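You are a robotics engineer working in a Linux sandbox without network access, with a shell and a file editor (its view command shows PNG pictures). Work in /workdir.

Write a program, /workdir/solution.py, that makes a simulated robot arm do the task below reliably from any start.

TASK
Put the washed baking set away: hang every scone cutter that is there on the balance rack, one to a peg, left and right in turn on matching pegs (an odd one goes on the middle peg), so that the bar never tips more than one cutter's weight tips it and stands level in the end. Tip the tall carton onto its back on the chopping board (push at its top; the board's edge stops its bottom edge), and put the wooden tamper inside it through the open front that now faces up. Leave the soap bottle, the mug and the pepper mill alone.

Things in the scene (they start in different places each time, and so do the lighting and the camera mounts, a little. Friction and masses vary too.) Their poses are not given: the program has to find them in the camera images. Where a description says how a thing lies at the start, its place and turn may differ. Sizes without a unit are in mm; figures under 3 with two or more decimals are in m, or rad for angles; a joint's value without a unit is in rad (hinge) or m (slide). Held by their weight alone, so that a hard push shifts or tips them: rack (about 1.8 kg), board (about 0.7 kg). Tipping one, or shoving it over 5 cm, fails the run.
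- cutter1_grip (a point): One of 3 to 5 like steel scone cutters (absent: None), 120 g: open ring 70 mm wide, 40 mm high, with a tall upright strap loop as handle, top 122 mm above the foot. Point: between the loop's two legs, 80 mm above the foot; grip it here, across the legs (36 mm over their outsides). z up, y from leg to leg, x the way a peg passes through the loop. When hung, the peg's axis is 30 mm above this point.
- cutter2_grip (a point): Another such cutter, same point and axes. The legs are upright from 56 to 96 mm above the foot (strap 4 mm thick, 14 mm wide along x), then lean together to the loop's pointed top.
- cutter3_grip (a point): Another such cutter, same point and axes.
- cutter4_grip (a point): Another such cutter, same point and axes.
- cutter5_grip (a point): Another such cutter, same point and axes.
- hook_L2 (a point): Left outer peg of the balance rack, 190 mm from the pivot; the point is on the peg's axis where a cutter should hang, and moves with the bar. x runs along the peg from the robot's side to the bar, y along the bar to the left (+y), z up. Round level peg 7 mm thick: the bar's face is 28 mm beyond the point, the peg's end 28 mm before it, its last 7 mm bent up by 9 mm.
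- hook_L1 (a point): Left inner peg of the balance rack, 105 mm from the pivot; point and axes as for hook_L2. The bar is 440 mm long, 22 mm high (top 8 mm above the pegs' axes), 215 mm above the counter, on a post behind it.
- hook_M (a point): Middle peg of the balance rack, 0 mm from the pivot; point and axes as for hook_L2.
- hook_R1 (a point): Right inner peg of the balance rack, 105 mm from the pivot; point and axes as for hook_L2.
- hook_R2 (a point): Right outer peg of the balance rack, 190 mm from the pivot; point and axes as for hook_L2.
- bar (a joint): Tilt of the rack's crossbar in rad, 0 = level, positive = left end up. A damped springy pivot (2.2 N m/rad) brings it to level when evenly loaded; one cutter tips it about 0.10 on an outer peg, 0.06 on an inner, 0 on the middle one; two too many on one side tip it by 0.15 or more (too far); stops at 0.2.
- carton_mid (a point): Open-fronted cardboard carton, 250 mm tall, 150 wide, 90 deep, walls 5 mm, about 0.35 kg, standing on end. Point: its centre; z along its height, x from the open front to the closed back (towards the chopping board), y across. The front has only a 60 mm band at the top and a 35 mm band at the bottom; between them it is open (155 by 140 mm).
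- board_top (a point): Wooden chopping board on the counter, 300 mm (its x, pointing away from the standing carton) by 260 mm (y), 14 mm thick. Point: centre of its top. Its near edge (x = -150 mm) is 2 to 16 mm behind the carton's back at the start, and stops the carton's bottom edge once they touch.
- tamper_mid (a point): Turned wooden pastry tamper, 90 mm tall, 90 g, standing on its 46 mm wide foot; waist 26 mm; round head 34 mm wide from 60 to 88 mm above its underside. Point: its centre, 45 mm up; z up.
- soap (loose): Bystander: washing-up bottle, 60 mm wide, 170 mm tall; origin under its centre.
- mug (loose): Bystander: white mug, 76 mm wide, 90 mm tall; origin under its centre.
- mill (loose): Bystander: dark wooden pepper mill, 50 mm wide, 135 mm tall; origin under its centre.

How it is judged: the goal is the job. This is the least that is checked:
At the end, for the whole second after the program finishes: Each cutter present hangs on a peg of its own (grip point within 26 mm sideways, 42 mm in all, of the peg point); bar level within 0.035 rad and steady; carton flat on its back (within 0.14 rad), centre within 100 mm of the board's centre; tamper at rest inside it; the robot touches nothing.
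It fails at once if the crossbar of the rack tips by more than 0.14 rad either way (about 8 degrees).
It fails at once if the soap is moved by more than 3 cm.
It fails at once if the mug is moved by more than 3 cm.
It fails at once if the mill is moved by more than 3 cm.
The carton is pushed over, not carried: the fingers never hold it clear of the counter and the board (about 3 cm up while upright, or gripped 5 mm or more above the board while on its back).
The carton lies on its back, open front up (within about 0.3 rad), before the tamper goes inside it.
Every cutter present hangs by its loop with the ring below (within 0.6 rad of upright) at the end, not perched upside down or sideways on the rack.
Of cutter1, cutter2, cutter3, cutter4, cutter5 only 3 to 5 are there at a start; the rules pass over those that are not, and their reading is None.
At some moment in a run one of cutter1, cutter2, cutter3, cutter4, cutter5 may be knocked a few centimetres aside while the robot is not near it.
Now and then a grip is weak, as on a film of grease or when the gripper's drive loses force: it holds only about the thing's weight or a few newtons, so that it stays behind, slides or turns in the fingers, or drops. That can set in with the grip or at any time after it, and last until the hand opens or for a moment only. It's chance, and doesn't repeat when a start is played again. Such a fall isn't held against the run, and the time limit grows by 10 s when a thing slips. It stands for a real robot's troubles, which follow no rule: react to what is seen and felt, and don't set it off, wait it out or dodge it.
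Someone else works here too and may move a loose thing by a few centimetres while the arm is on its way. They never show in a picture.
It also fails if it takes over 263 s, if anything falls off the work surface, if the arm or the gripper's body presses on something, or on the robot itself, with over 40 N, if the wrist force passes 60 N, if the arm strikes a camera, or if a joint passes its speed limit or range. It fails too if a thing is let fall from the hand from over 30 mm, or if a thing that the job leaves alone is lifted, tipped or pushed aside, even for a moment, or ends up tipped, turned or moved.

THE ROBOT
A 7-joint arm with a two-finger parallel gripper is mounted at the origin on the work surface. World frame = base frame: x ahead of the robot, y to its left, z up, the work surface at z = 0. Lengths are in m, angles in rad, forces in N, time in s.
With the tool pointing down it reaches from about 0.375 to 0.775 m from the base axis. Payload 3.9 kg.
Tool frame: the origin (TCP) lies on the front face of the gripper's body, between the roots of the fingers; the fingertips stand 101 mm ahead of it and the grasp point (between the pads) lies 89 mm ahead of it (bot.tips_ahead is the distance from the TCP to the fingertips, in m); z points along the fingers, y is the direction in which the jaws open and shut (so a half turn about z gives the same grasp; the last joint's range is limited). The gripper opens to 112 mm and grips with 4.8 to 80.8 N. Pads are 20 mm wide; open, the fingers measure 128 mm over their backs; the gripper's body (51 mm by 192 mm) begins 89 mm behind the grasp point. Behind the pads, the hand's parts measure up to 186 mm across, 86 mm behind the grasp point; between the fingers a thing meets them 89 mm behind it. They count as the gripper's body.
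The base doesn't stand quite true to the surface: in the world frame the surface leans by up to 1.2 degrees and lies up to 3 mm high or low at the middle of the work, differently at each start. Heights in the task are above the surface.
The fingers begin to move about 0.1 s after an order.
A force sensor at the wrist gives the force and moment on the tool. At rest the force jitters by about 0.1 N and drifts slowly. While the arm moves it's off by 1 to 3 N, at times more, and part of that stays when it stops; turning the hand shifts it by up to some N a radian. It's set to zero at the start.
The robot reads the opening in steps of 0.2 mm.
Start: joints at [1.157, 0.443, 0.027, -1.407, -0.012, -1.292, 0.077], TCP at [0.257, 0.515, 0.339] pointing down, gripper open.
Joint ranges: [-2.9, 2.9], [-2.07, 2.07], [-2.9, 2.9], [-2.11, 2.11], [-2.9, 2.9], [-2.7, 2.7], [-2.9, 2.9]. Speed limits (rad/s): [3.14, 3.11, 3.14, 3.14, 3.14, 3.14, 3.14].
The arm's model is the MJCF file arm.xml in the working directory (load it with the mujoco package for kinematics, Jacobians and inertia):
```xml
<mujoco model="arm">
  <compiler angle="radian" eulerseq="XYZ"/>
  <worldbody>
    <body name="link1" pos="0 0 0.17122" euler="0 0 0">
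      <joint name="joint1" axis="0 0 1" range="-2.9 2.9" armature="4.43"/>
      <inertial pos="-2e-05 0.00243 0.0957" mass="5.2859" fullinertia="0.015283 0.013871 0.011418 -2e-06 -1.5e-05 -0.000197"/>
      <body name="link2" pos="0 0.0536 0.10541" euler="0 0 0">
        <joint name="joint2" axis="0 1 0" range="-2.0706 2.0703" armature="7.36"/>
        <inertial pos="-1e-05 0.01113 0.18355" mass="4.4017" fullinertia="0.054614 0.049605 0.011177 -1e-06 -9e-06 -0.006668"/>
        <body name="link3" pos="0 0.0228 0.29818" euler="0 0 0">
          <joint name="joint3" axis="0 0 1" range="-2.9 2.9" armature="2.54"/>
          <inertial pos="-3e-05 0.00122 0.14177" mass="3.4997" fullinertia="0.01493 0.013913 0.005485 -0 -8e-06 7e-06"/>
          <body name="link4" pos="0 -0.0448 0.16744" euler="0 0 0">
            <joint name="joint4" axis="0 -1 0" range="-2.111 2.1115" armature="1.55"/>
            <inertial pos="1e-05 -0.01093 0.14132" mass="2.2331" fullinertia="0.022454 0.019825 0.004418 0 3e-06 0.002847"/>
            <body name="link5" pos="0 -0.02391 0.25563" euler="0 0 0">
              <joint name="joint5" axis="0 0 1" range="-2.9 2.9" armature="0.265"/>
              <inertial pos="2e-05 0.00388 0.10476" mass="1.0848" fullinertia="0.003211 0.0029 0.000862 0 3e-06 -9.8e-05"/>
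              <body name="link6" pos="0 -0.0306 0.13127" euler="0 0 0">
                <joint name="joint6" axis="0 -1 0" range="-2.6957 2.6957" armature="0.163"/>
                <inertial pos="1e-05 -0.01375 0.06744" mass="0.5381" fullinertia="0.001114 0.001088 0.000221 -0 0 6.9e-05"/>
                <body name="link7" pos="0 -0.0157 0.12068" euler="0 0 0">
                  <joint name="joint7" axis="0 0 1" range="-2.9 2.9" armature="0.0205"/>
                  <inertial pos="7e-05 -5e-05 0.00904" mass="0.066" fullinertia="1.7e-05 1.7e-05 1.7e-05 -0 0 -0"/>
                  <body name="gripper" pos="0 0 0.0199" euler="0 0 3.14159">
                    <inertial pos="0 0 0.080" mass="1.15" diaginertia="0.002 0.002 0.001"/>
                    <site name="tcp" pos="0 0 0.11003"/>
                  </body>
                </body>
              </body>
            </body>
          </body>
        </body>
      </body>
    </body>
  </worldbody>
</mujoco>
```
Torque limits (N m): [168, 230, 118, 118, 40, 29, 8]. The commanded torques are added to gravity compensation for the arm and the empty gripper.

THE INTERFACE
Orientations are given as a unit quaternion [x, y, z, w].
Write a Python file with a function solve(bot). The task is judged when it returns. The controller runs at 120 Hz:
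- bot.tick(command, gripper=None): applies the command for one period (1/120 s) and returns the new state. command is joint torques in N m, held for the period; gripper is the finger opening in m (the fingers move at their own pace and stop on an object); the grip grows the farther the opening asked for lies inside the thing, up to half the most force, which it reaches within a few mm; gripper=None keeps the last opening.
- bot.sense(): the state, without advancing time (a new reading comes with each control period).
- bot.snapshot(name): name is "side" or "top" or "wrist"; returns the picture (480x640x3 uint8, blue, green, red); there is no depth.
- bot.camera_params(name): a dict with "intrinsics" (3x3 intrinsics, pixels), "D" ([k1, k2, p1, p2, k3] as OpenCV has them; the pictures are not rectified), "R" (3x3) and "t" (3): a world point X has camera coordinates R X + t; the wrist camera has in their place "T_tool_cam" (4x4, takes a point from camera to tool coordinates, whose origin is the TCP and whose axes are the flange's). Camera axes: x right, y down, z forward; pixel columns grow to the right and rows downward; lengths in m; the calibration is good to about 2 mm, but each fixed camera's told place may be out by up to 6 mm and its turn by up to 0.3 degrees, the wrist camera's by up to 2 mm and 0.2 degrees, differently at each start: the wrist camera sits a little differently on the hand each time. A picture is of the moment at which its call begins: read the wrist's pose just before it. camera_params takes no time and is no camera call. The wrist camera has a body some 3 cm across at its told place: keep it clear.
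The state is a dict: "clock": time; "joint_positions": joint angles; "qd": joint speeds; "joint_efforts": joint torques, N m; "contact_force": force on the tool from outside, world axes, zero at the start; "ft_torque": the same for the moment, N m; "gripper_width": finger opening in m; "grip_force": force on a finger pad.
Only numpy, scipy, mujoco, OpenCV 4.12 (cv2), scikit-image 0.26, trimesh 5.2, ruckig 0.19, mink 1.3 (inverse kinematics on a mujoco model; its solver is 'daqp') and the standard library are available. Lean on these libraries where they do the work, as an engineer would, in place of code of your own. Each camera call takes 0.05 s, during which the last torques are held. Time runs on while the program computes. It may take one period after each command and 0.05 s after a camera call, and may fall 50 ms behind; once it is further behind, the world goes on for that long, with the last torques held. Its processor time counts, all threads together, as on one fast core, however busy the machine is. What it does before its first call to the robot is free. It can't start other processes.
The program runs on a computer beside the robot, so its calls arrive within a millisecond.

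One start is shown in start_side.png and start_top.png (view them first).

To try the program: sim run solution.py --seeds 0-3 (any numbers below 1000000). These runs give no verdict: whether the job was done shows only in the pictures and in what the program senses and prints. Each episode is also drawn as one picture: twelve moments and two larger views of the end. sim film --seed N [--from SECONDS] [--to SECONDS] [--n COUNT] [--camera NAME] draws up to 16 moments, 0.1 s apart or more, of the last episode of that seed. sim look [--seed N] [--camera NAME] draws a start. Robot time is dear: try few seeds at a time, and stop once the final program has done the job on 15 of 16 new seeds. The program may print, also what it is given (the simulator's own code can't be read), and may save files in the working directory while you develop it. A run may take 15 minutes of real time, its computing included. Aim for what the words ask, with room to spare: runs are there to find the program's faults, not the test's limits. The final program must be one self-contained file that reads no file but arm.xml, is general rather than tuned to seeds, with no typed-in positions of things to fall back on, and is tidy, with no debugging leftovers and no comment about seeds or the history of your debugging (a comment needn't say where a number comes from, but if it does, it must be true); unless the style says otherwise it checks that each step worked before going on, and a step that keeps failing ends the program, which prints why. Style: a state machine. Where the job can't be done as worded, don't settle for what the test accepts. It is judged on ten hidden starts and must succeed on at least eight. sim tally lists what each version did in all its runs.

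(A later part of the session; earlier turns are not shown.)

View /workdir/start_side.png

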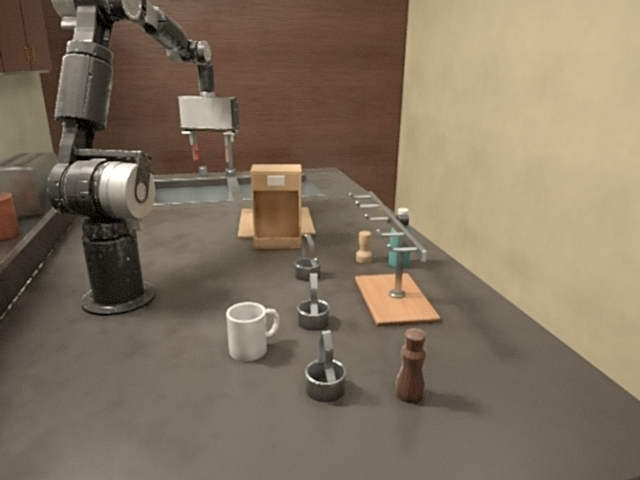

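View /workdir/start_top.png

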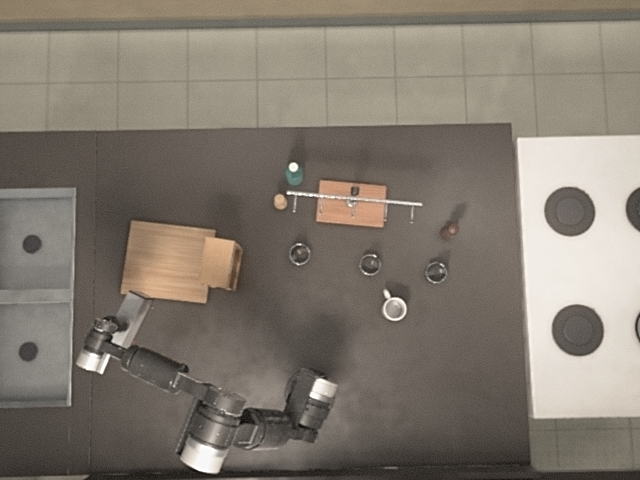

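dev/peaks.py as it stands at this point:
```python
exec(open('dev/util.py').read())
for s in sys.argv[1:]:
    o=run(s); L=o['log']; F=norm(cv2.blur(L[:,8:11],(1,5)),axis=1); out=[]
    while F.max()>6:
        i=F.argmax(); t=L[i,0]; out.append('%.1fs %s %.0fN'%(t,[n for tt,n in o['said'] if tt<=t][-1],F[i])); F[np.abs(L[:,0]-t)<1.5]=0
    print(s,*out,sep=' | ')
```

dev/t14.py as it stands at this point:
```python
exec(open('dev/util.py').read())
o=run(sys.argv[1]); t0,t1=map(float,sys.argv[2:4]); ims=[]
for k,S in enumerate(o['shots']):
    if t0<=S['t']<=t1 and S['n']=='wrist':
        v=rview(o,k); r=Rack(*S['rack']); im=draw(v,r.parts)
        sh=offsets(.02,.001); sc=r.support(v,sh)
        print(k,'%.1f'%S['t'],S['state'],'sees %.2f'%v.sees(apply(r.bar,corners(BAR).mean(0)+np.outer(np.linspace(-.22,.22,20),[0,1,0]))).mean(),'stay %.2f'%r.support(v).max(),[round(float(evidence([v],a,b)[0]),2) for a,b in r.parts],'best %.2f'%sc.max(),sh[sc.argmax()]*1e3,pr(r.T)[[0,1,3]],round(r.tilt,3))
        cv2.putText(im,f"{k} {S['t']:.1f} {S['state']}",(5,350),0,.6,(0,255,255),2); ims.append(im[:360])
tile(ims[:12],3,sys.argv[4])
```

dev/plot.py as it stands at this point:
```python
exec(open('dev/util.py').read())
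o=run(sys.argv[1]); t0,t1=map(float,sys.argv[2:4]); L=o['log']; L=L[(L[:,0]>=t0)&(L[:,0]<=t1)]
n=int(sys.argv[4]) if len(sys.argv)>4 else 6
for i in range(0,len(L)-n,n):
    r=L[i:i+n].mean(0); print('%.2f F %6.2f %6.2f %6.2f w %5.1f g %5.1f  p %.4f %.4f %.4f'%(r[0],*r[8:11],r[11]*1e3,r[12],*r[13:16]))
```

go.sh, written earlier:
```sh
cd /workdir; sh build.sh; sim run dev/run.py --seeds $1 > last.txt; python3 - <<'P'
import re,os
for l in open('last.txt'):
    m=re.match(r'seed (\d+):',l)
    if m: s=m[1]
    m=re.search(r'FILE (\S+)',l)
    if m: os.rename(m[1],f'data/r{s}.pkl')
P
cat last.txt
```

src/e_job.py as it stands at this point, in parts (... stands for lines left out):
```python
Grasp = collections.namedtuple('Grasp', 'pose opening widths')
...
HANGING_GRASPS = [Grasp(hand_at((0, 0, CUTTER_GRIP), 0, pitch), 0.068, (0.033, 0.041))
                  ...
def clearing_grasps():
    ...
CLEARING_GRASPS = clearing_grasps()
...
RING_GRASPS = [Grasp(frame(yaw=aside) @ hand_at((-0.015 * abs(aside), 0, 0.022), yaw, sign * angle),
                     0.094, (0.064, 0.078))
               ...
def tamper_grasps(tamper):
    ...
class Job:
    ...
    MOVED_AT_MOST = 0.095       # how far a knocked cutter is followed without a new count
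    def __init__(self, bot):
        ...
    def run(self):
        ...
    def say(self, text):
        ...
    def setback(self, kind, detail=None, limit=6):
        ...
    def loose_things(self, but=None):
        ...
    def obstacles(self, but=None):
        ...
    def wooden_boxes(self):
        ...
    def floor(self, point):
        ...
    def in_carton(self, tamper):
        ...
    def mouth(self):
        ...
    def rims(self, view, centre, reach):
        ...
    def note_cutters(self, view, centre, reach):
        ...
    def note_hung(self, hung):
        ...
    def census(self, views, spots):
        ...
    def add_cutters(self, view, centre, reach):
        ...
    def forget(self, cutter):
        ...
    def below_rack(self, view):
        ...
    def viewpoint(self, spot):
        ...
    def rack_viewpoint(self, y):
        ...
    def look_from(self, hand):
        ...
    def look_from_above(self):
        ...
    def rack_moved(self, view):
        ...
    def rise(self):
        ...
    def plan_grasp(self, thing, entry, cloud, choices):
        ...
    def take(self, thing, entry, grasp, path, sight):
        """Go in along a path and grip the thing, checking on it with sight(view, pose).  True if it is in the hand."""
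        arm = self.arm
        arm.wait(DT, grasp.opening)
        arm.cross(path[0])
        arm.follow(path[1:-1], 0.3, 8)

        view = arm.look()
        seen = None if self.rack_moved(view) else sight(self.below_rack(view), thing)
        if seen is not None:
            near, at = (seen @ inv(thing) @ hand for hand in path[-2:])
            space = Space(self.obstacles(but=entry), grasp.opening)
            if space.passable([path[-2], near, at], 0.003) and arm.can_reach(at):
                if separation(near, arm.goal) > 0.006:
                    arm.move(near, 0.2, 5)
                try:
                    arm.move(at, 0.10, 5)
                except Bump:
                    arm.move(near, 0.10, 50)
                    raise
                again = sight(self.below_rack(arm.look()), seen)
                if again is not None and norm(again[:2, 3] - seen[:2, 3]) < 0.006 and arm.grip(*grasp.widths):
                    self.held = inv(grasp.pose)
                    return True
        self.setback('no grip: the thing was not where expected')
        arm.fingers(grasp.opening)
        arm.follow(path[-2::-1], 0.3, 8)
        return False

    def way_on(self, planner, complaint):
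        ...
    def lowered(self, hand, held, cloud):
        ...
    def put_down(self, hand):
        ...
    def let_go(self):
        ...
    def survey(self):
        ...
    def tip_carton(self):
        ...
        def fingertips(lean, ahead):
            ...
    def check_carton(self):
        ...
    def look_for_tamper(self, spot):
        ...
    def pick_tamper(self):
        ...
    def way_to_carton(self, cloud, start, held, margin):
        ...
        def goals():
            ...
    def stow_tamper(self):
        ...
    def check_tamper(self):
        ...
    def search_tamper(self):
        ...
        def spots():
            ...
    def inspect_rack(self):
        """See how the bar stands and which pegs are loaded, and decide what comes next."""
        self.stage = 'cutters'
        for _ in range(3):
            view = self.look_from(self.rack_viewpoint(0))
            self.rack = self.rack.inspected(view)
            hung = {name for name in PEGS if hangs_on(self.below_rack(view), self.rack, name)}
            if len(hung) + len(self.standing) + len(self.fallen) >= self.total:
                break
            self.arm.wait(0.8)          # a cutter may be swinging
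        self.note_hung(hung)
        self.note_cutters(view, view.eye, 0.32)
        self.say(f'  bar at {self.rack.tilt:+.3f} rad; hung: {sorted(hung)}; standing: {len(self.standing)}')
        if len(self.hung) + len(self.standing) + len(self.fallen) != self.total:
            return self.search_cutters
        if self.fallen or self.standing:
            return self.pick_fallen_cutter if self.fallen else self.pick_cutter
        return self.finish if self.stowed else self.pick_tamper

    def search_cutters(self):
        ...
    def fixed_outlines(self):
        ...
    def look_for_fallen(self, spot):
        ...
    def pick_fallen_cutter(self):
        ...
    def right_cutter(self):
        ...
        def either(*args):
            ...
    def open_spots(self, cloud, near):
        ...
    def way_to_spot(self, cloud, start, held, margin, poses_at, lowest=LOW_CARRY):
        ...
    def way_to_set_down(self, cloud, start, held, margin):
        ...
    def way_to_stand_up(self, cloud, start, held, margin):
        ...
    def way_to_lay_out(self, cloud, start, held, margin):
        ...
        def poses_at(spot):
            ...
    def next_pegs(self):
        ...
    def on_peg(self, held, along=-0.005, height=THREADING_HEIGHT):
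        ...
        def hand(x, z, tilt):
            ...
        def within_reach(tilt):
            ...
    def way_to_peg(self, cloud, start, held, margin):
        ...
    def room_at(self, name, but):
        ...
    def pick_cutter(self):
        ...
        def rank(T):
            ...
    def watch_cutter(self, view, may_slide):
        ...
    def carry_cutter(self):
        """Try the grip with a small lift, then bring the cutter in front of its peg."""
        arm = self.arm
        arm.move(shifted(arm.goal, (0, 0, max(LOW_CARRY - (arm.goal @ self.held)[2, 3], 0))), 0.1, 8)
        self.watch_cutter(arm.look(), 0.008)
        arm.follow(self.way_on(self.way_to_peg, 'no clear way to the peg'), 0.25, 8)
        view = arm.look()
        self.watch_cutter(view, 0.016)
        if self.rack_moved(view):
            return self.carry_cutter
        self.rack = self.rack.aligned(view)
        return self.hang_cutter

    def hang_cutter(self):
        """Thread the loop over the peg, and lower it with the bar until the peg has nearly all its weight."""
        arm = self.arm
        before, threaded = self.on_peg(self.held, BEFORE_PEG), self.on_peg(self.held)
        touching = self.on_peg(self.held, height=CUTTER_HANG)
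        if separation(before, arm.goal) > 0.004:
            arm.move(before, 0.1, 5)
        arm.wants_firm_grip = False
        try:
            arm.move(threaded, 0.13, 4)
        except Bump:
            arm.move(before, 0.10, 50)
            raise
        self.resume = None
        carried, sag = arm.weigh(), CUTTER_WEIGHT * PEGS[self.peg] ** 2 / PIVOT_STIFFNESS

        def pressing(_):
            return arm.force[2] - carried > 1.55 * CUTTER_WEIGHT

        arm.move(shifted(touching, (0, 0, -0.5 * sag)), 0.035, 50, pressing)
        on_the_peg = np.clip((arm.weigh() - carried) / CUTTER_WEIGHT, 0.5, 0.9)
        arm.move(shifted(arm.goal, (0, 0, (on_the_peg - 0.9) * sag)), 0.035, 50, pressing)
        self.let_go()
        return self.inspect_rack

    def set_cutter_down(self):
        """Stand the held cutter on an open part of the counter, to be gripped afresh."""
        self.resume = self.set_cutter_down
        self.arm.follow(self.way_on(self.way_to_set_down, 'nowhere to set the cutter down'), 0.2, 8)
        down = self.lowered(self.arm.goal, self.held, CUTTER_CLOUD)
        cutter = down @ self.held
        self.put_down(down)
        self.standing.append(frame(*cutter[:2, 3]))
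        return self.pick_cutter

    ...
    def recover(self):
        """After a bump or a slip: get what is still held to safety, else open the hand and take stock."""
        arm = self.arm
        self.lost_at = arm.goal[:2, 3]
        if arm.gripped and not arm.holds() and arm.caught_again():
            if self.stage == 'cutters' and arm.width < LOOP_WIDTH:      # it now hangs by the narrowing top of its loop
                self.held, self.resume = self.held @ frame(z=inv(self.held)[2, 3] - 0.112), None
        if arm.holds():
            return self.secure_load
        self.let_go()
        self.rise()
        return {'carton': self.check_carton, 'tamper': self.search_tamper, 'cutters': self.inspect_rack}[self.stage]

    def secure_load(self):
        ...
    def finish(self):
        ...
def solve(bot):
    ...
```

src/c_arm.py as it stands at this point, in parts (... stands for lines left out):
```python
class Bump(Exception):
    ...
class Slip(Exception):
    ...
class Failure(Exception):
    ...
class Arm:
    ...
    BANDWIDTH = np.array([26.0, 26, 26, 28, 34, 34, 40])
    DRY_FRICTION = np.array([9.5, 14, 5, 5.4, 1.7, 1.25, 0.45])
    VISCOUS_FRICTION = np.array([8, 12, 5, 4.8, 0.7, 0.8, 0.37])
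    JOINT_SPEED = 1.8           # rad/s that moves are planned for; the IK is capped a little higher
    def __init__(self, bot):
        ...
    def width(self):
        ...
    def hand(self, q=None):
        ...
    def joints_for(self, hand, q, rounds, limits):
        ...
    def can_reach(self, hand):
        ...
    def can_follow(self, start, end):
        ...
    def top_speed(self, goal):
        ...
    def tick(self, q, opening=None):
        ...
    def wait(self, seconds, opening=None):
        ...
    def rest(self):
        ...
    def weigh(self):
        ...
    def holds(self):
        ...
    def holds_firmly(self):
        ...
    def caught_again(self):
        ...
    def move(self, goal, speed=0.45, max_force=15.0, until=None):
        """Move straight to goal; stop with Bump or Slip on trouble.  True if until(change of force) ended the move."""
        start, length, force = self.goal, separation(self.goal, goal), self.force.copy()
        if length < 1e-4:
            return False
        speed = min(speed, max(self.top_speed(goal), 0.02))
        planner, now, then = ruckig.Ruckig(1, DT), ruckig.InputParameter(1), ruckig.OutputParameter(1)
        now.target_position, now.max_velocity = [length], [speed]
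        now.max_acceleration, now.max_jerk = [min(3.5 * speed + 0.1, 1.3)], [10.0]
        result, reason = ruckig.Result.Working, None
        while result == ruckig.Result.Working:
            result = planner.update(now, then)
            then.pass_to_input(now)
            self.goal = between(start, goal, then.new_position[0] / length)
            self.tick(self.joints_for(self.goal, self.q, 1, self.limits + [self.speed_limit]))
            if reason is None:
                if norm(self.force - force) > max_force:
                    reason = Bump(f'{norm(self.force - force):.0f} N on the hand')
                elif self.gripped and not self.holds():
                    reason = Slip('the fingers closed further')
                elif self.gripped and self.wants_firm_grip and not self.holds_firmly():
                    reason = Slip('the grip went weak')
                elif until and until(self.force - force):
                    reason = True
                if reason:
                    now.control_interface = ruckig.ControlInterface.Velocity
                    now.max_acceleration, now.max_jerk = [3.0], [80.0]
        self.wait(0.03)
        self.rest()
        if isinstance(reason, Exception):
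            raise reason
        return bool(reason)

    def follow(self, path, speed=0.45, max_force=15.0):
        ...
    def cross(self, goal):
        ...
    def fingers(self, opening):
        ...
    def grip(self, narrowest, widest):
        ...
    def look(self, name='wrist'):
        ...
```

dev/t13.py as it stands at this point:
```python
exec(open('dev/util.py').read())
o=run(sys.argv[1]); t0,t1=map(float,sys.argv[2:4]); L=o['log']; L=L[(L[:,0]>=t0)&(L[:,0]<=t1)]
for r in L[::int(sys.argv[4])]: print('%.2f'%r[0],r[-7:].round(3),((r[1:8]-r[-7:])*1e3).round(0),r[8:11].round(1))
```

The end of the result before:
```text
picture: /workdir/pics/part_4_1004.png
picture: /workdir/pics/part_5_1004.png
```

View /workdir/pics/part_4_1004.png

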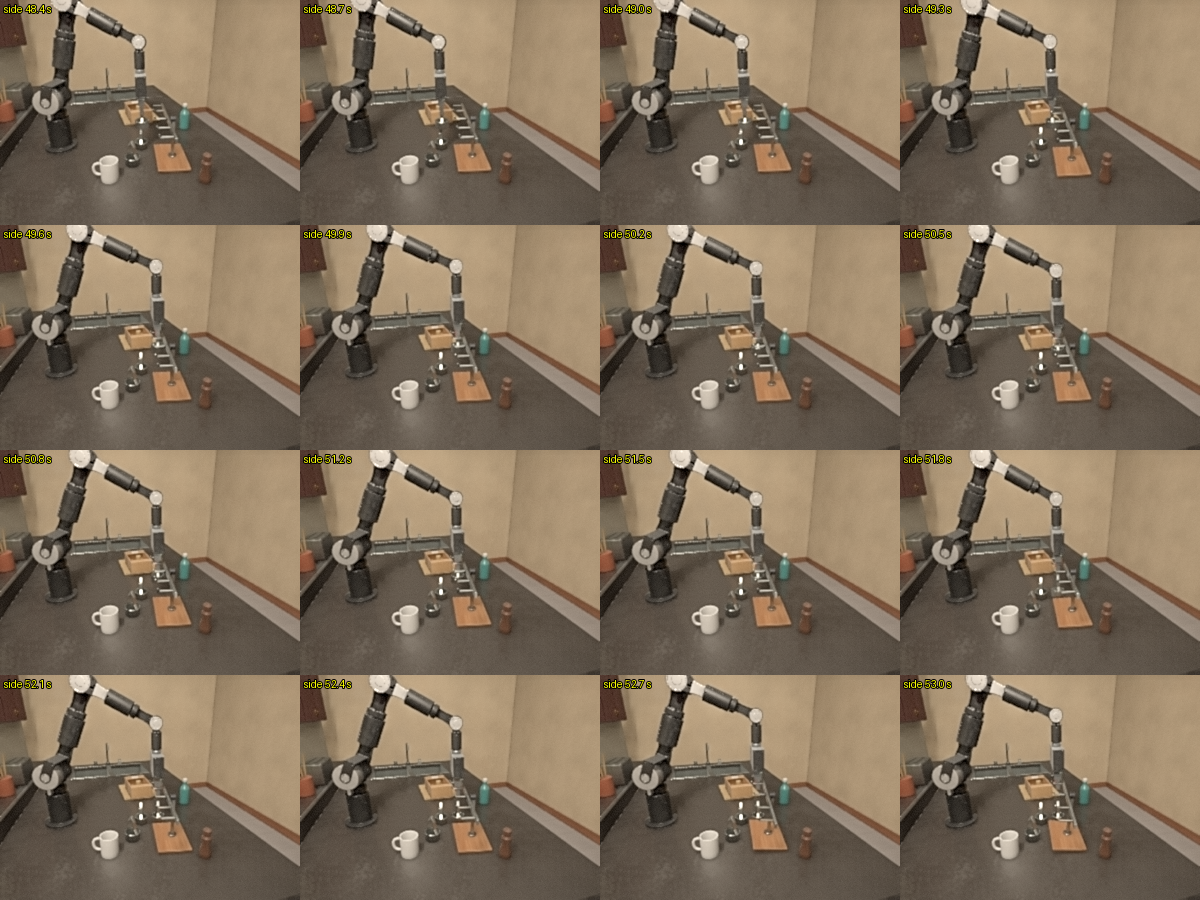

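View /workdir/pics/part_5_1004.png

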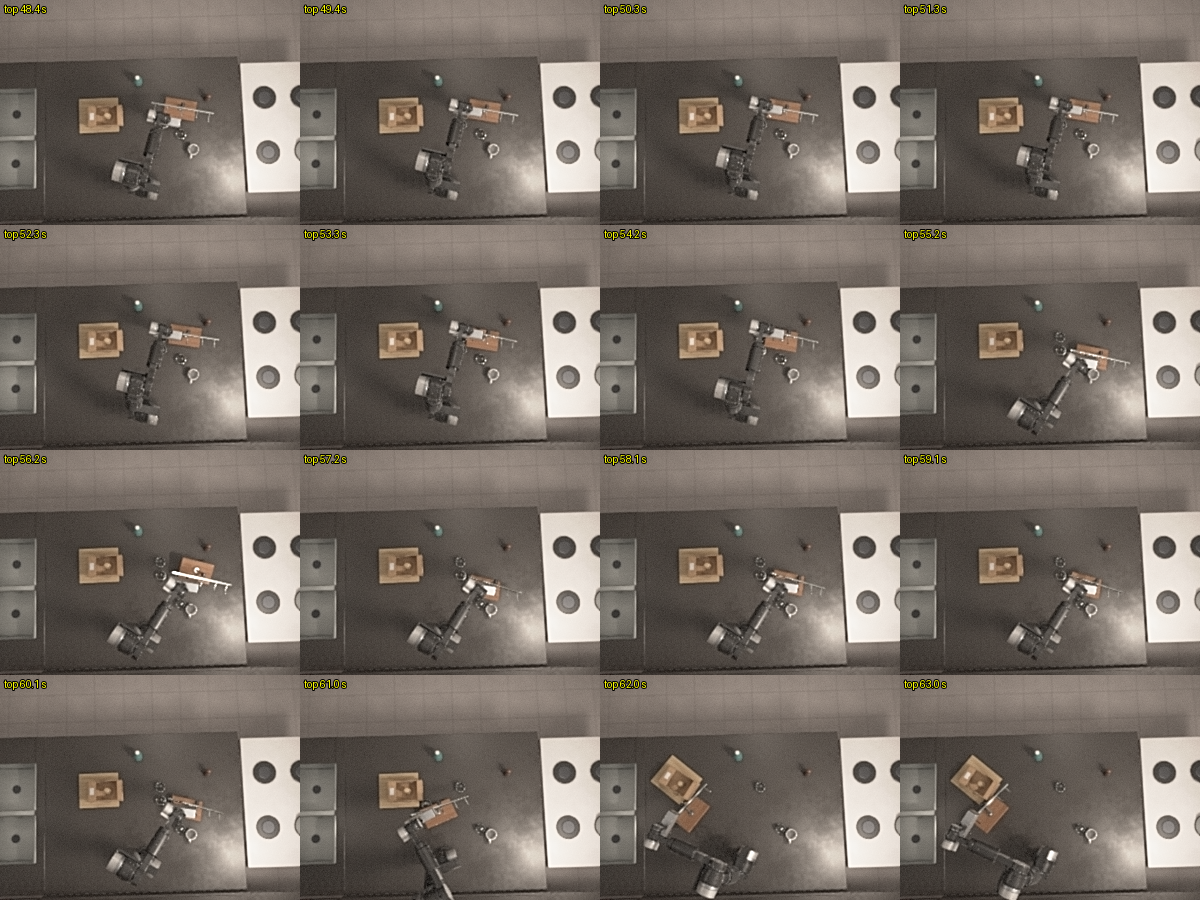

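```bash
cd /workdir && python3 - <<'P'
def sub(f,a,b,n=1):
    s=open(f).read(); assert s.count(a)==n,(f,a,s.count(a)); open(f,'w').write(s.replace(a,b))
f='src/e_job.py'
s=open(f).read(); i=s.index("    def hang_cutter"); j=s.index("    def set_cutter_down")
s=s[:i]+'''    def thread_cutter(self):
        """Pass the loop over the peg, and see that the rack has stayed where it was meanwhile."""
        arm = self.arm
        before = self.on_peg(self.held, BEFORE_PEG)
        arm.move(before, 0.1, 5)
        arm.wants_firm_grip = False
        try:
            arm.move(self.on_peg(self.held), 0.13, 4)
            if not self.rack_moved(arm.look()):
                return self.hang_cutter
            self.setback('the rack moved during the threading')
        except Bump as bump:
            self.setback('the loop did not pass over the peg', bump)
        arm.move(before, 0.08, 12)
        return self.align_cutter

    def hang_cutter(self):
        """Lower the cutter, and the bar with it, until the peg has nearly all its weight; only then let go."""
        arm = self.arm
        threaded, carried = arm.goal, arm.weigh()
        sag = CUTTER_WEIGHT * PEGS[self.peg] ** 2 / PIVOT_STIFFNESS

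        def lower(hand, depth):
            """Go down to a depth below a pose; the share of the cutter's weight that the peg then has."""
            arm.move(shifted(hand, (0, 0, -depth)), 0.035, 50, lambda _: arm.force[2] - carried > 1.55 * CUTTER_WEIGHT)
            return (arm.weigh() - carried) / CUTTER_WEIGHT

        share = lower(self.on_peg(self.held, height=CUTTER_HANG), 0.5 * sag)
        if sag and share < 0.9:
            share = lower(arm.goal, (0.9 - max(share, 0.5)) * sag)
        for _ in range(4):
            if share < 0.45:
                share = lower(arm.goal, 0.002)
        if share < 0.45:
            self.setback('the peg takes no weight')
            arm.follow([threaded, threaded @ inv(self.on_peg(self.held)) @ self.on_peg(self.held, BEFORE_PEG)], 0.08, 12)
            return self.align_cutter
        self.let_go()
        return self.inspect_rack

'''+s[j:]
s=s.replace('''            arm.follow([threaded, threaded @ inv(self.on_peg(self.held)) @ self.on_peg(self.held, BEFORE_PEG)], 0.08, 12)
''','''            arm.follow([threaded, self.on_peg(self.held, BEFORE_PEG)], 0.08, 12)
''')
i=s.index("        view = arm.look()\n        self.watch_cutter(view, 0.016)"); j=s.index("    def thread_cutter")
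s=s[:i]+'''        return self.align_cutter

    def align_cutter(self):
        """In front of the peg, see how the cutter sits in the hand and just where the peg is."""
        view = self.arm.look()
        self.watch_cutter(view, 0.016)
        self.rack_moved(view)
        self.rack = self.rack.aligned(view)
        if separation(self.on_peg(self.held, BEFORE_PEG), self.arm.goal) > 0.012:
            self.setback('the cutter is not in front of its peg')
            return self.carry_cutter
        return self.thread_cutter

'''+s[j:]
open(f,'w').write(s)
sub(f,'''        self.lost_at = arm.goal[:2, 3]
''','''        self.lost_at = arm.goal[:2, 3]
        self.rack_moved(arm.look())
''')
sub(f,'''        self.note_hung(hung)
''','''        if self.rack.support(view).max() < 0.75:
            self.setback('the rack is not to be seen', limit=3)
            return self.inspect_rack
        self.note_hung(hung)
''')
f='src/c_arm.py'
sub(f,'''        self.wait(0.03)
        self.rest()
        if isinstance(reason, Exception):
''','''        self.wait(0.03)
        self.rest()
        if isinstance(reason, Bump):        # back off, so that the next move starts free of the contact
            self.move(between(start, goal, max(then.new_position[0] - 0.015, 0) / length), 0.06, np.inf)
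        if isinstance(reason, Exception):
''')
P
sed -n '/def carry_cutter/,/def thread_cutter/p' src/e_job.py; HOOK= sh go.sh 1004
```

```text
    def carry_cutter(self):
        """Try the grip with a small lift, then bring the cutter in front of its peg."""
        arm = self.arm
        arm.move(shifted(arm.goal, (0, 0, max(LOW_CARRY - (arm.goal @ self.held)[2, 3], 0))), 0.1, 8)
        self.watch_cutter(arm.look(), 0.008)
        arm.follow(self.way_on(self.way_to_peg, 'no clear way to the peg'), 0.25, 8)
        return self.align_cutter

    def align_cutter(self):
        """In front of the peg, see how the cutter sits in the hand and just where the peg is."""
        view = self.arm.look()
        self.watch_cutter(view, 0.016)
        self.rack_moved(view)
        self.rack = self.rack.aligned(view)
        if separation(self.on_peg(self.held, BEFORE_PEG), self.arm.goal) > 0.012:
            self.setback('the cutter is not in front of its peg')
            return self.carry_cutter
        return self.thread_cutter

    def thread_cutter(self):
seed 1004: ran (96.75 s, 4.13 s of it while the program computed)
  peaks (forces smoothed over 0.04 s; joint_speed as a share of its limit): {'wrist_N': 11.91, 'joint_speed': 0.58}; upsets: ['cutter5 knocked at 9.1 s', 'rack was moved 32 mm at 49.3 s']
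  printed:
       0.0 s  survey
       8.4 s    3 cutters
       8.4 s  tip_carton
      15.2 s  check_carton
      16.6 s    carton on its back, 59 mm from the middle of the board
      16.6 s  pick_tamper
      21.8 s  stow_tamper
      27.3 s  check_tamper
      29.0 s  inspect_rack
      30.8 s    bar at -0.002 rad; hung: []; standing: 3
      30.8 s  pick_cutter
      36.8 s  set_cutter_down
      40.0 s  pick_cutter
      45.8 s  carry_cutter
      48.6 s  align_cutter
      48.7 s  thread_cutter
      50.0 s    the rack has moved by 35 mm
      50.0 s    the rack moved during the threading
      51.4 s  align_cutter
      51.5 s    the cutter is not in front of its peg
      51.5 s  carry_cutter
      52.5 s  align_cutter
      52.6 s  thread_cutter
      53.9 s  hang_cutter
      56.6 s  inspect_rack
      58.2 s    bar at -0.061 rad; hung: ['L1']; standing: 2
      58.2 s  pick_cutter
      63.1 s  carry_cutter
      66.3 s  align_cutter
      66.4 s  thread_cutter
      67.8 s  hang_cutter
      70.8 s  inspect_rack
      72.4 s    bar at -0.005 rad; hung: ['L1', 'R1']; standing: 1
      72.4 s  pick_cutter
      77.5 s  carry_cutter
      77.8 s    slip in carry_cutter (the grip went weak)
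      77.8 s  recover
      77.9 s  secure_load
      79.9 s  pick_cutter
      85.6 s  carry_cutter
      88.4 s  align_cutter
      88.5 s  thread_cutter
      90.0 s  hang_cutter
      92.6 s  inspect_rack
      94.0 s    bar at -0.005 rad; hung: ['L1', 'M', 'R1']; standing: 0
      94.0 s  finish
      95.4 s  done: 3 cutters hung, bar at -0.005 rad, tamper in the carton
    FILE data/r_46575.pkl
seed 1004 drawn, picture: /workdir/pics/film_43_1004.png
1 run
```

```bash
cd /workdir && sed -i 's/arm.move(self.on_peg(self.held), 0.13, 4)/arm.move(self.on_peg(self.held), 0.08, 3.5)/' src/e_job.py && cat > dev/hook_rack.py <<'P'

def HOOK(j):
    # development only: believe the rack to be elsewhere while threading, once per cutter
    th=j.thread_cutter; lies={0:(0,.016),1:(.034,0),2:(-.032,.005),3:(.01,-.024),4:(.02,.02)}
    def thread_cutter():
        d=lies.pop(len(j.hung),None)
        if d:
            print('LIE',d); real=j.rack; j.rack=Rack(real.T@frame(*d),real.tilt)
            if d[0]>0:   # start from clear of the real peg
                global BEFORE_PEG; b=BEFORE_PEG; BEFORE_PEG=b-d[0]
                try: return th()
                finally: BEFORE_PEG=b
        return th()
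    j.thread_cutter=thread_cutter
P
HOOK=dev/hook_rack.py sh go.sh 1000 | grep -vE ' (pick_cutter|carry_cutter|inspect_rack)$'; python3 dev/peaks.py 1000
```

```text
seed 1000: ran (123.18 s, 9.91 s of it while the program computed)
  peaks (forces smoothed over 0.04 s; joint_speed as a share of its limit): {'wrist_N': 10.6, 'joint_speed': 0.58}; upsets: ['cutter1 was moved 30 mm at 8.6 s', 'cutter1 knocked at 53.9 s']
  printed:
       0.0 s  survey
       9.7 s    5 cutters
       9.7 s  tip_carton
      17.1 s  check_carton
      18.4 s    carton on its back, 61 mm from the middle of the board
      18.4 s  pick_tamper
      24.6 s  stow_tamper
      30.4 s  check_tamper
      34.0 s    bar at -0.002 rad; hung: []; standing: 5
      40.9 s  align_cutter
      40.9 s  thread_cutter
    LIE (0, 0.016)
      42.9 s    the rack has moved by 15 mm
      42.9 s    the rack moved during the threading
      44.3 s  align_cutter
      44.4 s    the cutter is not in front of its peg
      45.0 s  align_cutter
      45.1 s  thread_cutter
      46.7 s  hang_cutter
      51.3 s    bar at -0.055 rad; hung: ['L1']; standing: 4
      52.6 s    a cutter has moved
      60.6 s  align_cutter
      60.7 s  thread_cutter
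    LIE (0.034, 0)
      62.8 s    the rack has moved by 27 mm
      62.8 s    the rack moved during the threading
      64.6 s  align_cutter
      64.7 s    the cutter is not in front of its peg
      65.5 s  align_cutter
      65.6 s  thread_cutter
      67.2 s  hang_cutter
      71.9 s    bar at +0.000 rad; hung: ['L1', 'R1']; standing: 3
      79.0 s  align_cutter
      79.1 s  thread_cutter
    LIE (-0.032, 0.005)
      81.4 s    the rack has moved by 33 mm
      81.4 s    the rack moved during the threading
      82.8 s  align_cutter
      82.9 s    the cutter is not in front of its peg
      83.8 s  align_cutter
      83.9 s  thread_cutter
      85.6 s  hang_cutter
      90.9 s    bar at -0.103 rad; hung: ['L1', 'L2', 'R1']; standing: 2
      92.2 s    a cutter has moved
     100.1 s  align_cutter
     100.2 s  thread_cutter
    LIE (0.01, -0.024)
     102.3 s  hang_cutter
     112.1 s    the rack is not to be seen
     116.9 s    the rack is not to be seen
     121.9 s    the rack is not to be seen
     121.9 s  giving up: the rack is not to be seen, 3 times
    FILE data/r_27402.pkl
seed 1000 drawn, picture: /workdir/pics/film_44_1000.png
1 run
1000 | 29.1s stow_tamper 11N | 9.2s survey 9N | 52.2s pick_cutter 9N | 90.5s inspect_rack 8N | 101.5s thread_cutter 7N | 6.2s survey 7N | 62.4s thread_cutter 7N | 42.5s thread_cutter 7N | 34.5s pick_cutter 7N | 4.2s survey 7N | 106.7s inspect_rack 6N | 97.8s carry_cutter 6N | 72.5s pick_cutter 6N | 94.1s pick_cutter 6N | 59.4s carry_cutter 6N | 77.7s carry_cutter 6N
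```

```bash
cd /workdir && python3 dev/t14.py 1000 40 113 m2.png | grep -E 'thread|align|inspect'; python3 dev/plot.py 1000 100.2 106.5 12; python3 dev/t14.py 1000 99 113 m.png >/dev/null; sim film --seed 1000 --from 100.5 --to 107 --n 16 --camera wrist
```

View /workdir/m.png

View /workdir/pics/part_6_1000.png

```text
18 40.9 align_cutter sees 0.60 stay 1.47 [0.8, 0.62] best 1.47 [-1.  0.  0.] [ 0.5993 -0.0997 -0.0636] -0.002
19 42.9 thread_cutter sees 0.60 stay 0.53 [0.31, 0.13] best 0.78 [  3. -16.   0.] [ 0.5993 -0.0837 -0.0636] -0.002
20 44.4 align_cutter sees 0.55 stay 1.46 [0.8, 0.66] best 1.46 [0. 0. 0.] [ 0.6017 -0.0953 -0.124 ] -0.002
22 45.1 align_cutter sees 0.60 stay 1.48 [0.77, 0.68] best 1.48 [ 0. -1.  0.] [ 0.6017 -0.0943 -0.124 ] -0.002
23 46.7 thread_cutter sees 0.60 stay 1.39 [0.77, 0.61] best 1.39 [ 0. -1.  0.] [ 0.6017 -0.0943 -0.124 ] -0.002
24 51.3 inspect_rack sees 1.00 stay 1.15 [0.71, 0.39] best 1.17 [ 3. -2.  0.] [ 0.6017 -0.0943 -0.124 ] -0.002
30 60.7 align_cutter sees 0.65 stay 1.42 [0.74, 0.67] best 1.42 [0. 0. 0.] [ 0.6017 -0.0943 -0.124 ] -0.055
31 62.8 thread_cutter sees 0.65 stay 0.34 [0.09, 0.17] best 0.70 [-20.   6.   0.] [ 0.6354 -0.0985 -0.124 ] -0.055
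32 64.7 align_cutter sees 0.55 stay 1.36 [0.68, 0.68] best 1.36 [0. 0. 0.] [ 0.608  -0.0968 -0.0465] -0.055
34 65.6 align_cutter sees 0.65 stay 1.42 [0.74, 0.68] best 1.42 [0. 0. 0.] [ 0.608  -0.0968 -0.0465] -0.055
35 67.2 thread_cutter sees 0.65 stay 1.40 [0.78, 0.62] best 1.40 [0. 0. 0.] [ 0.608  -0.0968 -0.0465] -0.055
36 71.9 inspect_rack sees 1.00 stay 1.02 [0.61, 0.38] best 1.02 [3. 1. 0.] [ 0.608  -0.0968 -0.0465] -0.055
41 79.1 align_cutter sees 0.40 stay 1.13 [0.61, 0.45] best 1.13 [ 0. -1.  0.] [ 0.608  -0.0968 -0.0465] 0.0
42 81.4 thread_cutter sees 0.45 stay 0.37 [0.19, 0.15] best 0.64 [20. -7.  0.] [ 0.5763 -0.0913 -0.0465] 0.0
43 82.9 align_cutter sees 0.00 stay 0.95 [0.69, 0.22] best 0.95 [0. 1. 0.] [ 0.6084 -0.099  -0.0456] 0.0
45 83.9 align_cutter sees 0.40 stay 1.16 [0.63, 0.53] best 1.16 [0. 0. 0.] [ 0.6084 -0.098  -0.0456] 0.0
46 85.6 thread_cutter sees 0.45 stay 1.25 [0.78, 0.46] best 1.25 [ 0. -1.  0.] [ 0.6084 -0.098  -0.0456] 0.0
47 90.9 inspect_rack sees 1.00 stay 0.94 [0.61, 0.33] best 0.94 [1. 0. 0.] [ 0.6084 -0.098  -0.0456] 0.0
53 100.2 align_cutter sees 0.45 stay 1.24 [0.68, 0.49] best 1.24 [0. 1. 0.] [ 0.6084 -0.098  -0.0456] -0.103
54 102.3 thread_cutter sees 0.50 stay 0.27 [0.13, 0.1] best 0.33 [ 14. -15.   0.] [ 0.6173 -0.1214 -0.0456] -0.103
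55 107.2 inspect_rack sees 1.00 stay 0.38 [0.24, 0.13] best 0.46 [-11.  20.   0.] [ 0.6173 -0.1214 -0.0456] -0.103
56 108.9 inspect_rack sees 1.00 stay 0.39 [0.25, 0.13] best 0.45 [-2. 20.  0.] [ 0.6173 -0.1214 -0.0456] -0.139
57 110.5 inspect_rack sees 1.00 stay 0.38 [0.24, 0.14] best 0.46 [-4. 20.  0.] [ 0.6173 -0.1214 -0.0456] -0.149
58 112.2 inspect_rack sees 1.00 stay 0.39 [0.25, 0.14] best 0.42 [ 0. 20.  0.] [ 0.6173 -0.1214 -0.0456] 0.134
100.27 F  -2.11  -2.83  -1.80 w  35.8 g  40.4  p 0.5139 -0.2825 0.2341
100.37 F  -2.19  -2.72  -1.63 w  35.8 g  40.4  p 0.5138 -0.2861 0.2346
100.47 F  -1.98  -2.76  -0.54 w  35.8 g  40.4  p 0.5134 -0.2938 0.2356
100.57 F  -2.23  -3.73  -0.93 w  35.8 g  40.4  p 0.5130 -0.3012 0.2365
100.67 F  -1.83  -3.42  -0.93 w  35.8 g  40.4  p 0.5129 -0.3045 0.2370
100.77 F  -1.92  -3.38  -1.19 w  35.8 g  40.4  p 0.5129 -0.3048 0.2370
100.87 F  -1.85  -3.59  -1.14 w  35.8 g  40.4  p 0.5147 -0.3049 0.2370
100.97 F  -2.28  -3.47  -2.00 w  35.8 g  40.4  p 0.5201 -0.3051 0.2370
101.07 F  -2.66  -3.06  -1.77 w  35.8 g  40.4  p 0.5279 -0.3055 0.2370
101.17 F  -2.39  -3.00  -1.67 w  35.8 g  40.4  p 0.5359 -0.3058 0.2370
101.27 F  -1.21  -3.57  -1.28 w  35.8 g  40.4  p 0.5439 -0.3062 0.2370
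101.37 F  -1.46  -3.27  -0.90 w  35.8 g  40.4  p 0.5519 -0.3066 0.2370
101.47 F  -4.38  -4.61  -0.56 w  35.8 g  42.5  p 0.5599 -0.3069 0.2370
101.57 F  -4.13  -5.59  -1.48 w  35.8 g  42.3  p 0.5679 -0.3073 0.2370
101.67 F  -4.04  -5.07  -1.93 w  35.8 g  42.1  p 0.5759 -0.3077 0.2370
101.77 F  -3.88  -4.54  -1.14 w  35.8 g  42.1  p 0.5838 -0.3080 0.2370
101.87 F  -4.31  -4.59  -0.47 w  35.8 g  42.1  p 0.5918 -0.3084 0.2370
101.97 F  -3.95  -4.78  -1.05 w  35.8 g  41.8  p 0.5991 -0.3087 0.2370
102.07 F  -3.17  -3.76  -0.99 w  35.8 g  41.6  p 0.6030 -0.3089 0.2370
102.17 F  -2.91  -2.85  -1.21 w  35.8 g  40.7  p 0.6038 -0.3089 0.2370
102.31 F  -2.97  -2.79  -1.21 w  35.8 g  40.7  p 0.6038 -0.3089 0.2370
102.48 F  -2.99  -2.84  -1.30 w  35.8 g  40.7  p 0.6038 -0.3089 0.2370
102.58 F  -2.68  -2.80  -1.15 w  35.8 g  40.6  p 0.6038 -0.3089 0.2370
102.68 F  -2.32  -3.03  -0.55 w  35.8 g  40.4  p 0.6038 -0.3089 0.2359
102.78 F  -2.25  -3.41  -0.52 w  35.8 g  40.4  p 0.6038 -0.3089 0.2330
102.88 F  -1.94  -3.74  -0.77 w  35.8 g  40.4  p 0.6038 -0.3089 0.2295
102.98 F  -2.08  -3.10  -0.79 w  35.8 g  40.4  p 0.6038 -0.3089 0.2260
103.08 F  -1.68  -3.02  -0.89 w  35.8 g  40.4  p 0.6038 -0.3089 0.2225
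103.18 F  -2.28  -3.33  -1.24 w  35.8 g  40.4  p 0.6038 -0.3089 0.2190
103.28 F  -1.96  -3.41  -1.14 w  35.8 g  40.4  p 0.6038 -0.3089 0.2155
103.38 F  -1.95  -3.06  -1.14 w  35.8 g  40.4  p 0.6038 -0.3089 0.2120
103.48 F  -2.11  -3.32  -0.81 w  35.8 g  40.4  p 0.6038 -0.3089 0.2085
103.58 F  -2.02  -3.47  -0.62 w  35.8 g  40.7  p 0.6038 -0.3089 0.2050
103.68 F  -2.10  -3.74  -0.69 w  35.8 g  40.9  p 0.6038 -0.3089 0.2016
103.78 F  -2.33  -3.54  -0.76 w  35.8 g  40.7  p 0.6038 -0.3089 0.1996
103.88 F  -2.15  -3.60  -0.46 w  35.8 g  40.7  p 0.6038 -0.3089 0.1993
103.98 F  -2.15  -3.57  -0.45 w  35.8 g  40.7  p 0.6038 -0.3089 0.1993
104.08 F  -2.13  -3.52  -0.23 w  35.8 g  40.7  p 0.6038 -0.3089 0.1993
104.18 F  -1.94  -3.51  -0.26 w  35.8 g  40.8  p 0.6038 -0.3089 0.1986
104.28 F  -2.03  -3.16  -0.60 w  35.8 g  40.5  p 0.6038 -0.3089 0.1985
104.38 F  -2.11  -3.04  -0.54 w  35.8 g  40.6  p 0.6038 -0.3089 0.1985
104.48 F  -2.15  -3.16  -0.47 w  35.9 g  32.3  p 0.6038 -0.3089 0.1985
104.58 F  -2.25  -3.15   0.46 w  41.5 g   0.1  p 0.6038 -0.3089 0.1985
104.68 F  -2.18  -3.16   0.22 w  52.9 g   0.0  p 0.6038 -0.3089 0.1985
104.78 F  -2.17  -3.23   0.19 w  60.5 g   0.0  p 0.6038 -0.3089 0.1985
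104.88 F  -2.17  -3.16   0.27 w  61.8 g   0.0  p 0.6038 -0.3089 0.1985
104.98 F  -2.13  -3.24   0.12 w  62.0 g   0.0  p 0.6038 -0.3089 0.1987
105.08 F  -2.09  -3.60  -0.57 w  62.0 g   0.0  p 0.6037 -0.3089 0.2031
105.18 F  -2.28  -3.98   0.20 w  62.0 g   0.0  p 0.6035 -0.3089 0.2164
105.28 F  -2.18  -3.91   0.28 w  62.0 g   0.0  p 0.6031 -0.3089 0.2354
105.38 F  -2.94  -2.41   1.71 w  62.0 g   0.0  p 0.6029 -0.3089 0.2510
105.48 F  -2.14  -3.04   1.02 w  62.0 g   0.0  p 0.6027 -0.3089 0.2577
105.58 F  -2.07  -3.22  -0.02 w  62.0 g   0.0  p 0.6027 -0.3089 0.2585
105.68 F  -2.40  -3.57  -1.02 w  62.0 g   0.0  p 0.6027 -0.3089 0.2599
105.78 F  -2.69  -2.99  -0.52 w  62.0 g   0.0  p 0.6027 -0.3089 0.2684
105.88 F  -1.60  -3.26   0.10 w  62.0 g   0.0  p 0.6027 -0.3089 0.2811
105.98 F  -1.66  -3.00   0.65 w  62.0 g   0.0  p 0.6027 -0.3089 0.2889
106.08 F  -2.02  -3.03  -0.15 w  62.0 g   0.0  p 0.6027 -0.3089 0.2900
106.18 F  -1.57  -4.16   0.04 w  62.1 g   0.0  p 0.6023 -0.3081 0.2901
106.28 F  -0.78  -5.83  -0.05 w  67.7 g   0.0  p 0.5986 -0.3013 0.2912
106.38 F  -1.67  -4.44  -0.27 w  79.1 g   0.0  p 0.5890 -0.2837 0.2939
picture: /workdir/pics/part_6_1000.png
```

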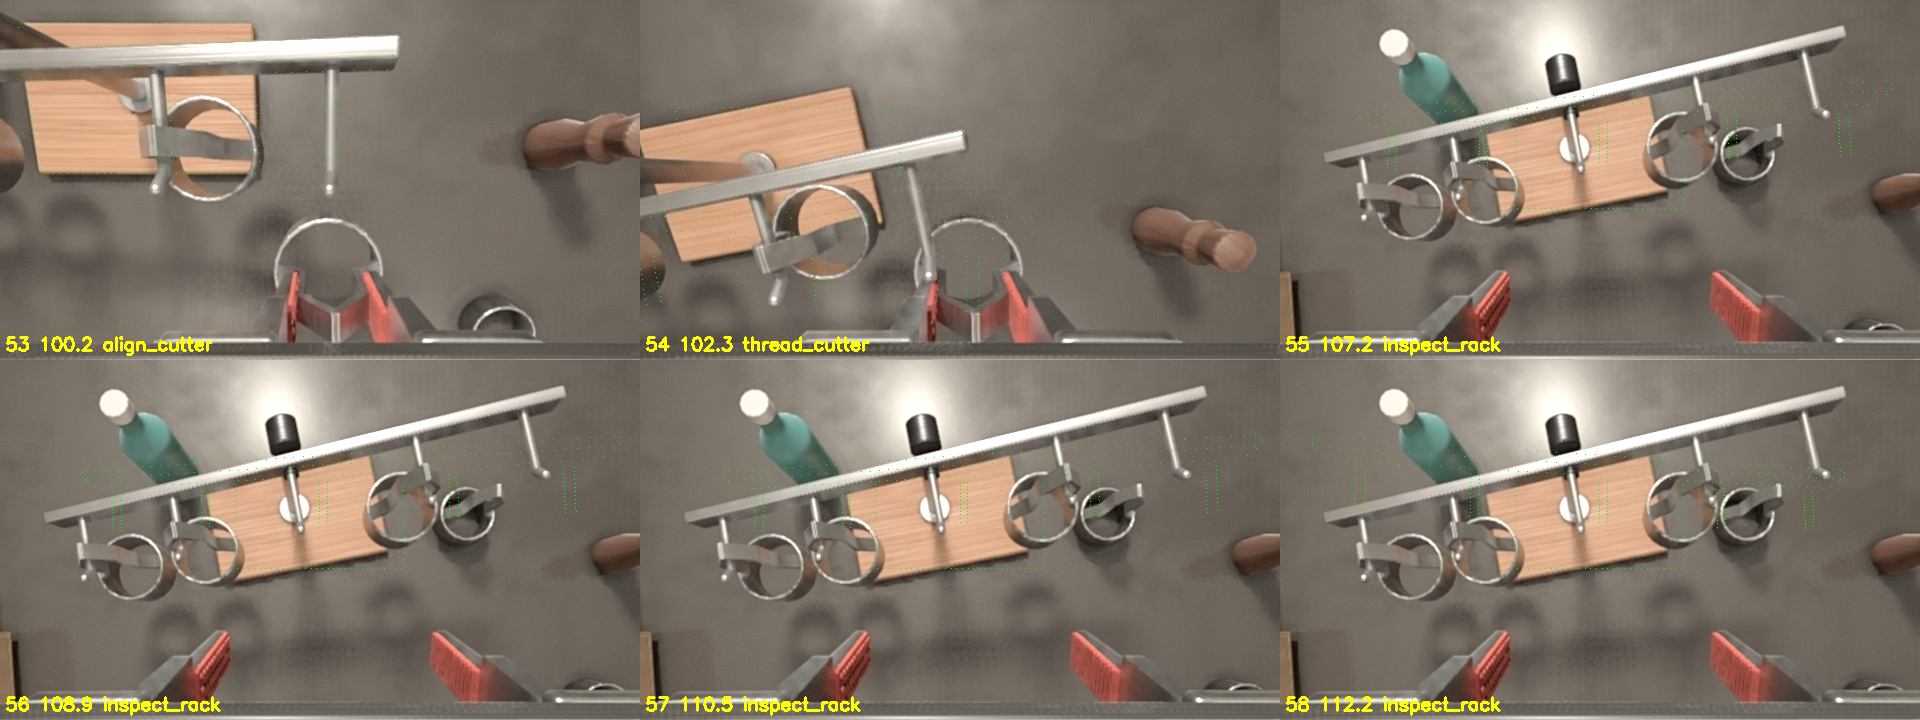

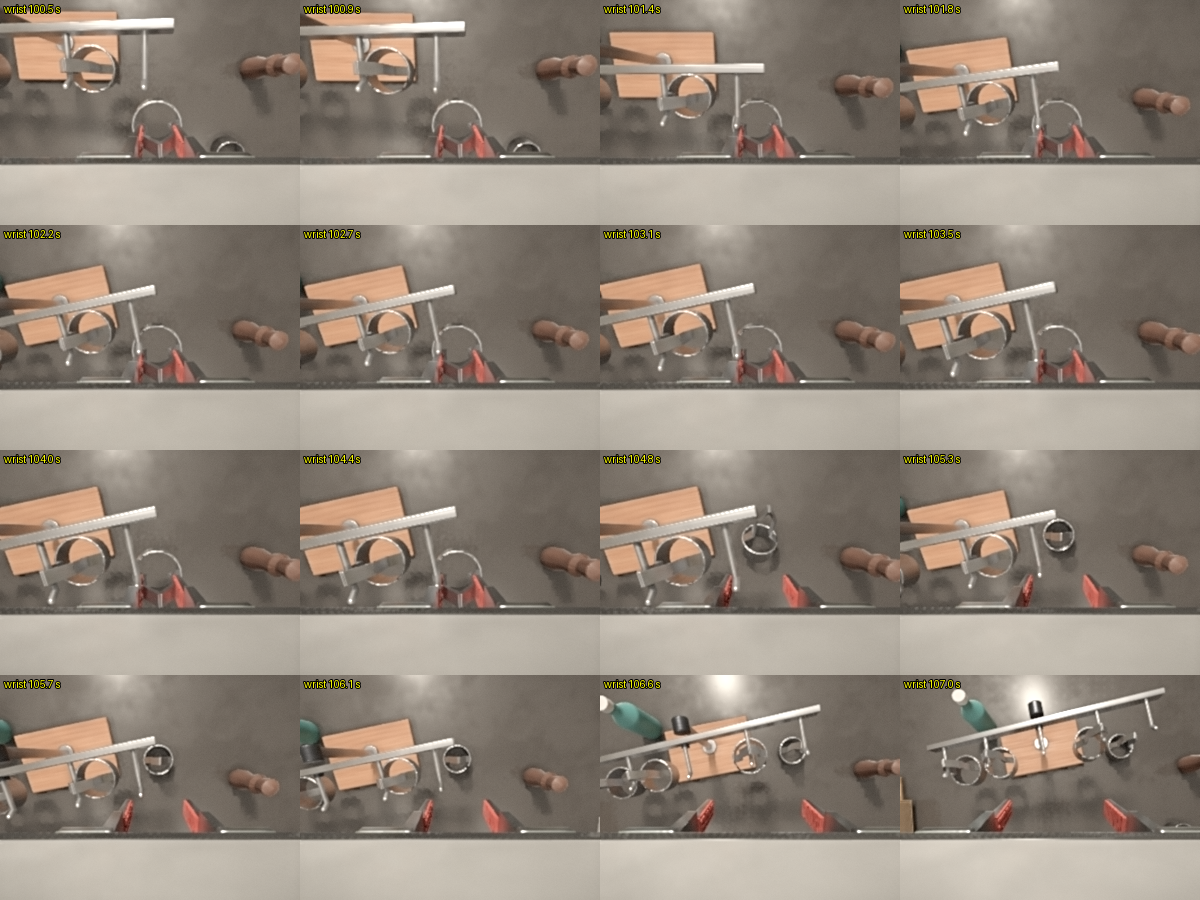

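```bash
cd /workdir && cat > dev/t24.py <<'P'
exec(open('dev/util.py').read())
from scipy.signal import lfilter
for s in sys.argv[1:]:
    o=run(s); L=o['log']; F=lfilter([.25],[1,-.75],L[:,8:11],axis=0); out=[]; said=o['said']
    new=any(n=='thread_cutter' for t,n in said)
    for (t,n),(t1,_) in zip(said,said[1:]):
        if n!=('thread_cutter' if new else 'hang_cutter'): continue
        I=np.where((L[:,0]>t)&(L[:,0]<t1))[0]; v=np.diff(L[I,13:16],axis=0)*120
        mv=np.where((v[:,0]>.002)&(v[:,0]>np.abs(v[:,1])))[0]; mv=np.split(mv,np.where(np.diff(mv)>1)[0]+1); mv=max(mv,key=len)
        d=v[mv].mean(0); d/=norm(d); D=F[I[mv]]-F[I[mv[0]]-2]; ax=-D@d
        G=lfilter([.08],[1,-.92],L[I[mv],8:11]-F[I[mv[0]]-2],axis=0)
        out.append('%.1f/%.1f/%.1f'%(norm(D,axis=1).max(),ax.max(),(-G@d).max()))
    print(s,*out)
P
python3 dev/t24.py 1000 1004 106 114 135 121 115 117 112 113 130 111
```

```text
1000 3.1/2.7/1.8 1.3/0.5/0.3 3.1/3.0/1.9 1.2/1.0/0.5 1.4/0.8/0.6 1.7/0.8/0.6 3.4/2.7/2.3
1004 2.4/2.1/1.4 1.7/1.6/1.0 1.4/1.2/0.9 1.7/1.3/0.7
106 1.5/1.4/1.0 1.5/1.0/0.6 1.7/1.3/0.9 1.5/1.1/0.8 1.2/1.1/0.7
114 2.1/1.7/1.3 1.5/1.4/1.1 1.4/1.0/0.6 1.9/0.9/0.6
135 2.1/1.9/1.2 1.8/1.6/1.2 1.9/1.0/0.5 1.8/1.8/1.3
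121 2.0/0.7/0.4 1.5/0.9/0.7 1.4/1.0/0.5
115 1.6/1.4/1.1 1.6/1.6/1.0 1.8/1.8/1.2 1.7/1.3/1.0 2.1/1.5/1.1
117 2.2/2.0/1.5 1.9/0.9/0.6 1.4/1.2/0.9 1.3/1.1/0.7 1.7/1.6/1.1
112 1.5/0.9/0.7 2.0/1.1/0.8 2.0/2.0/1.4
113 1.1/1.1/0.7 1.6/0.7/0.5 1.7/1.3/0.9
130 1.8/1.7/1.3 1.2/0.9/0.7 1.5/1.1/0.8
111 1.4/1.0/0.8 1.7/1.2/0.8 1.8/1.7/1.2
```

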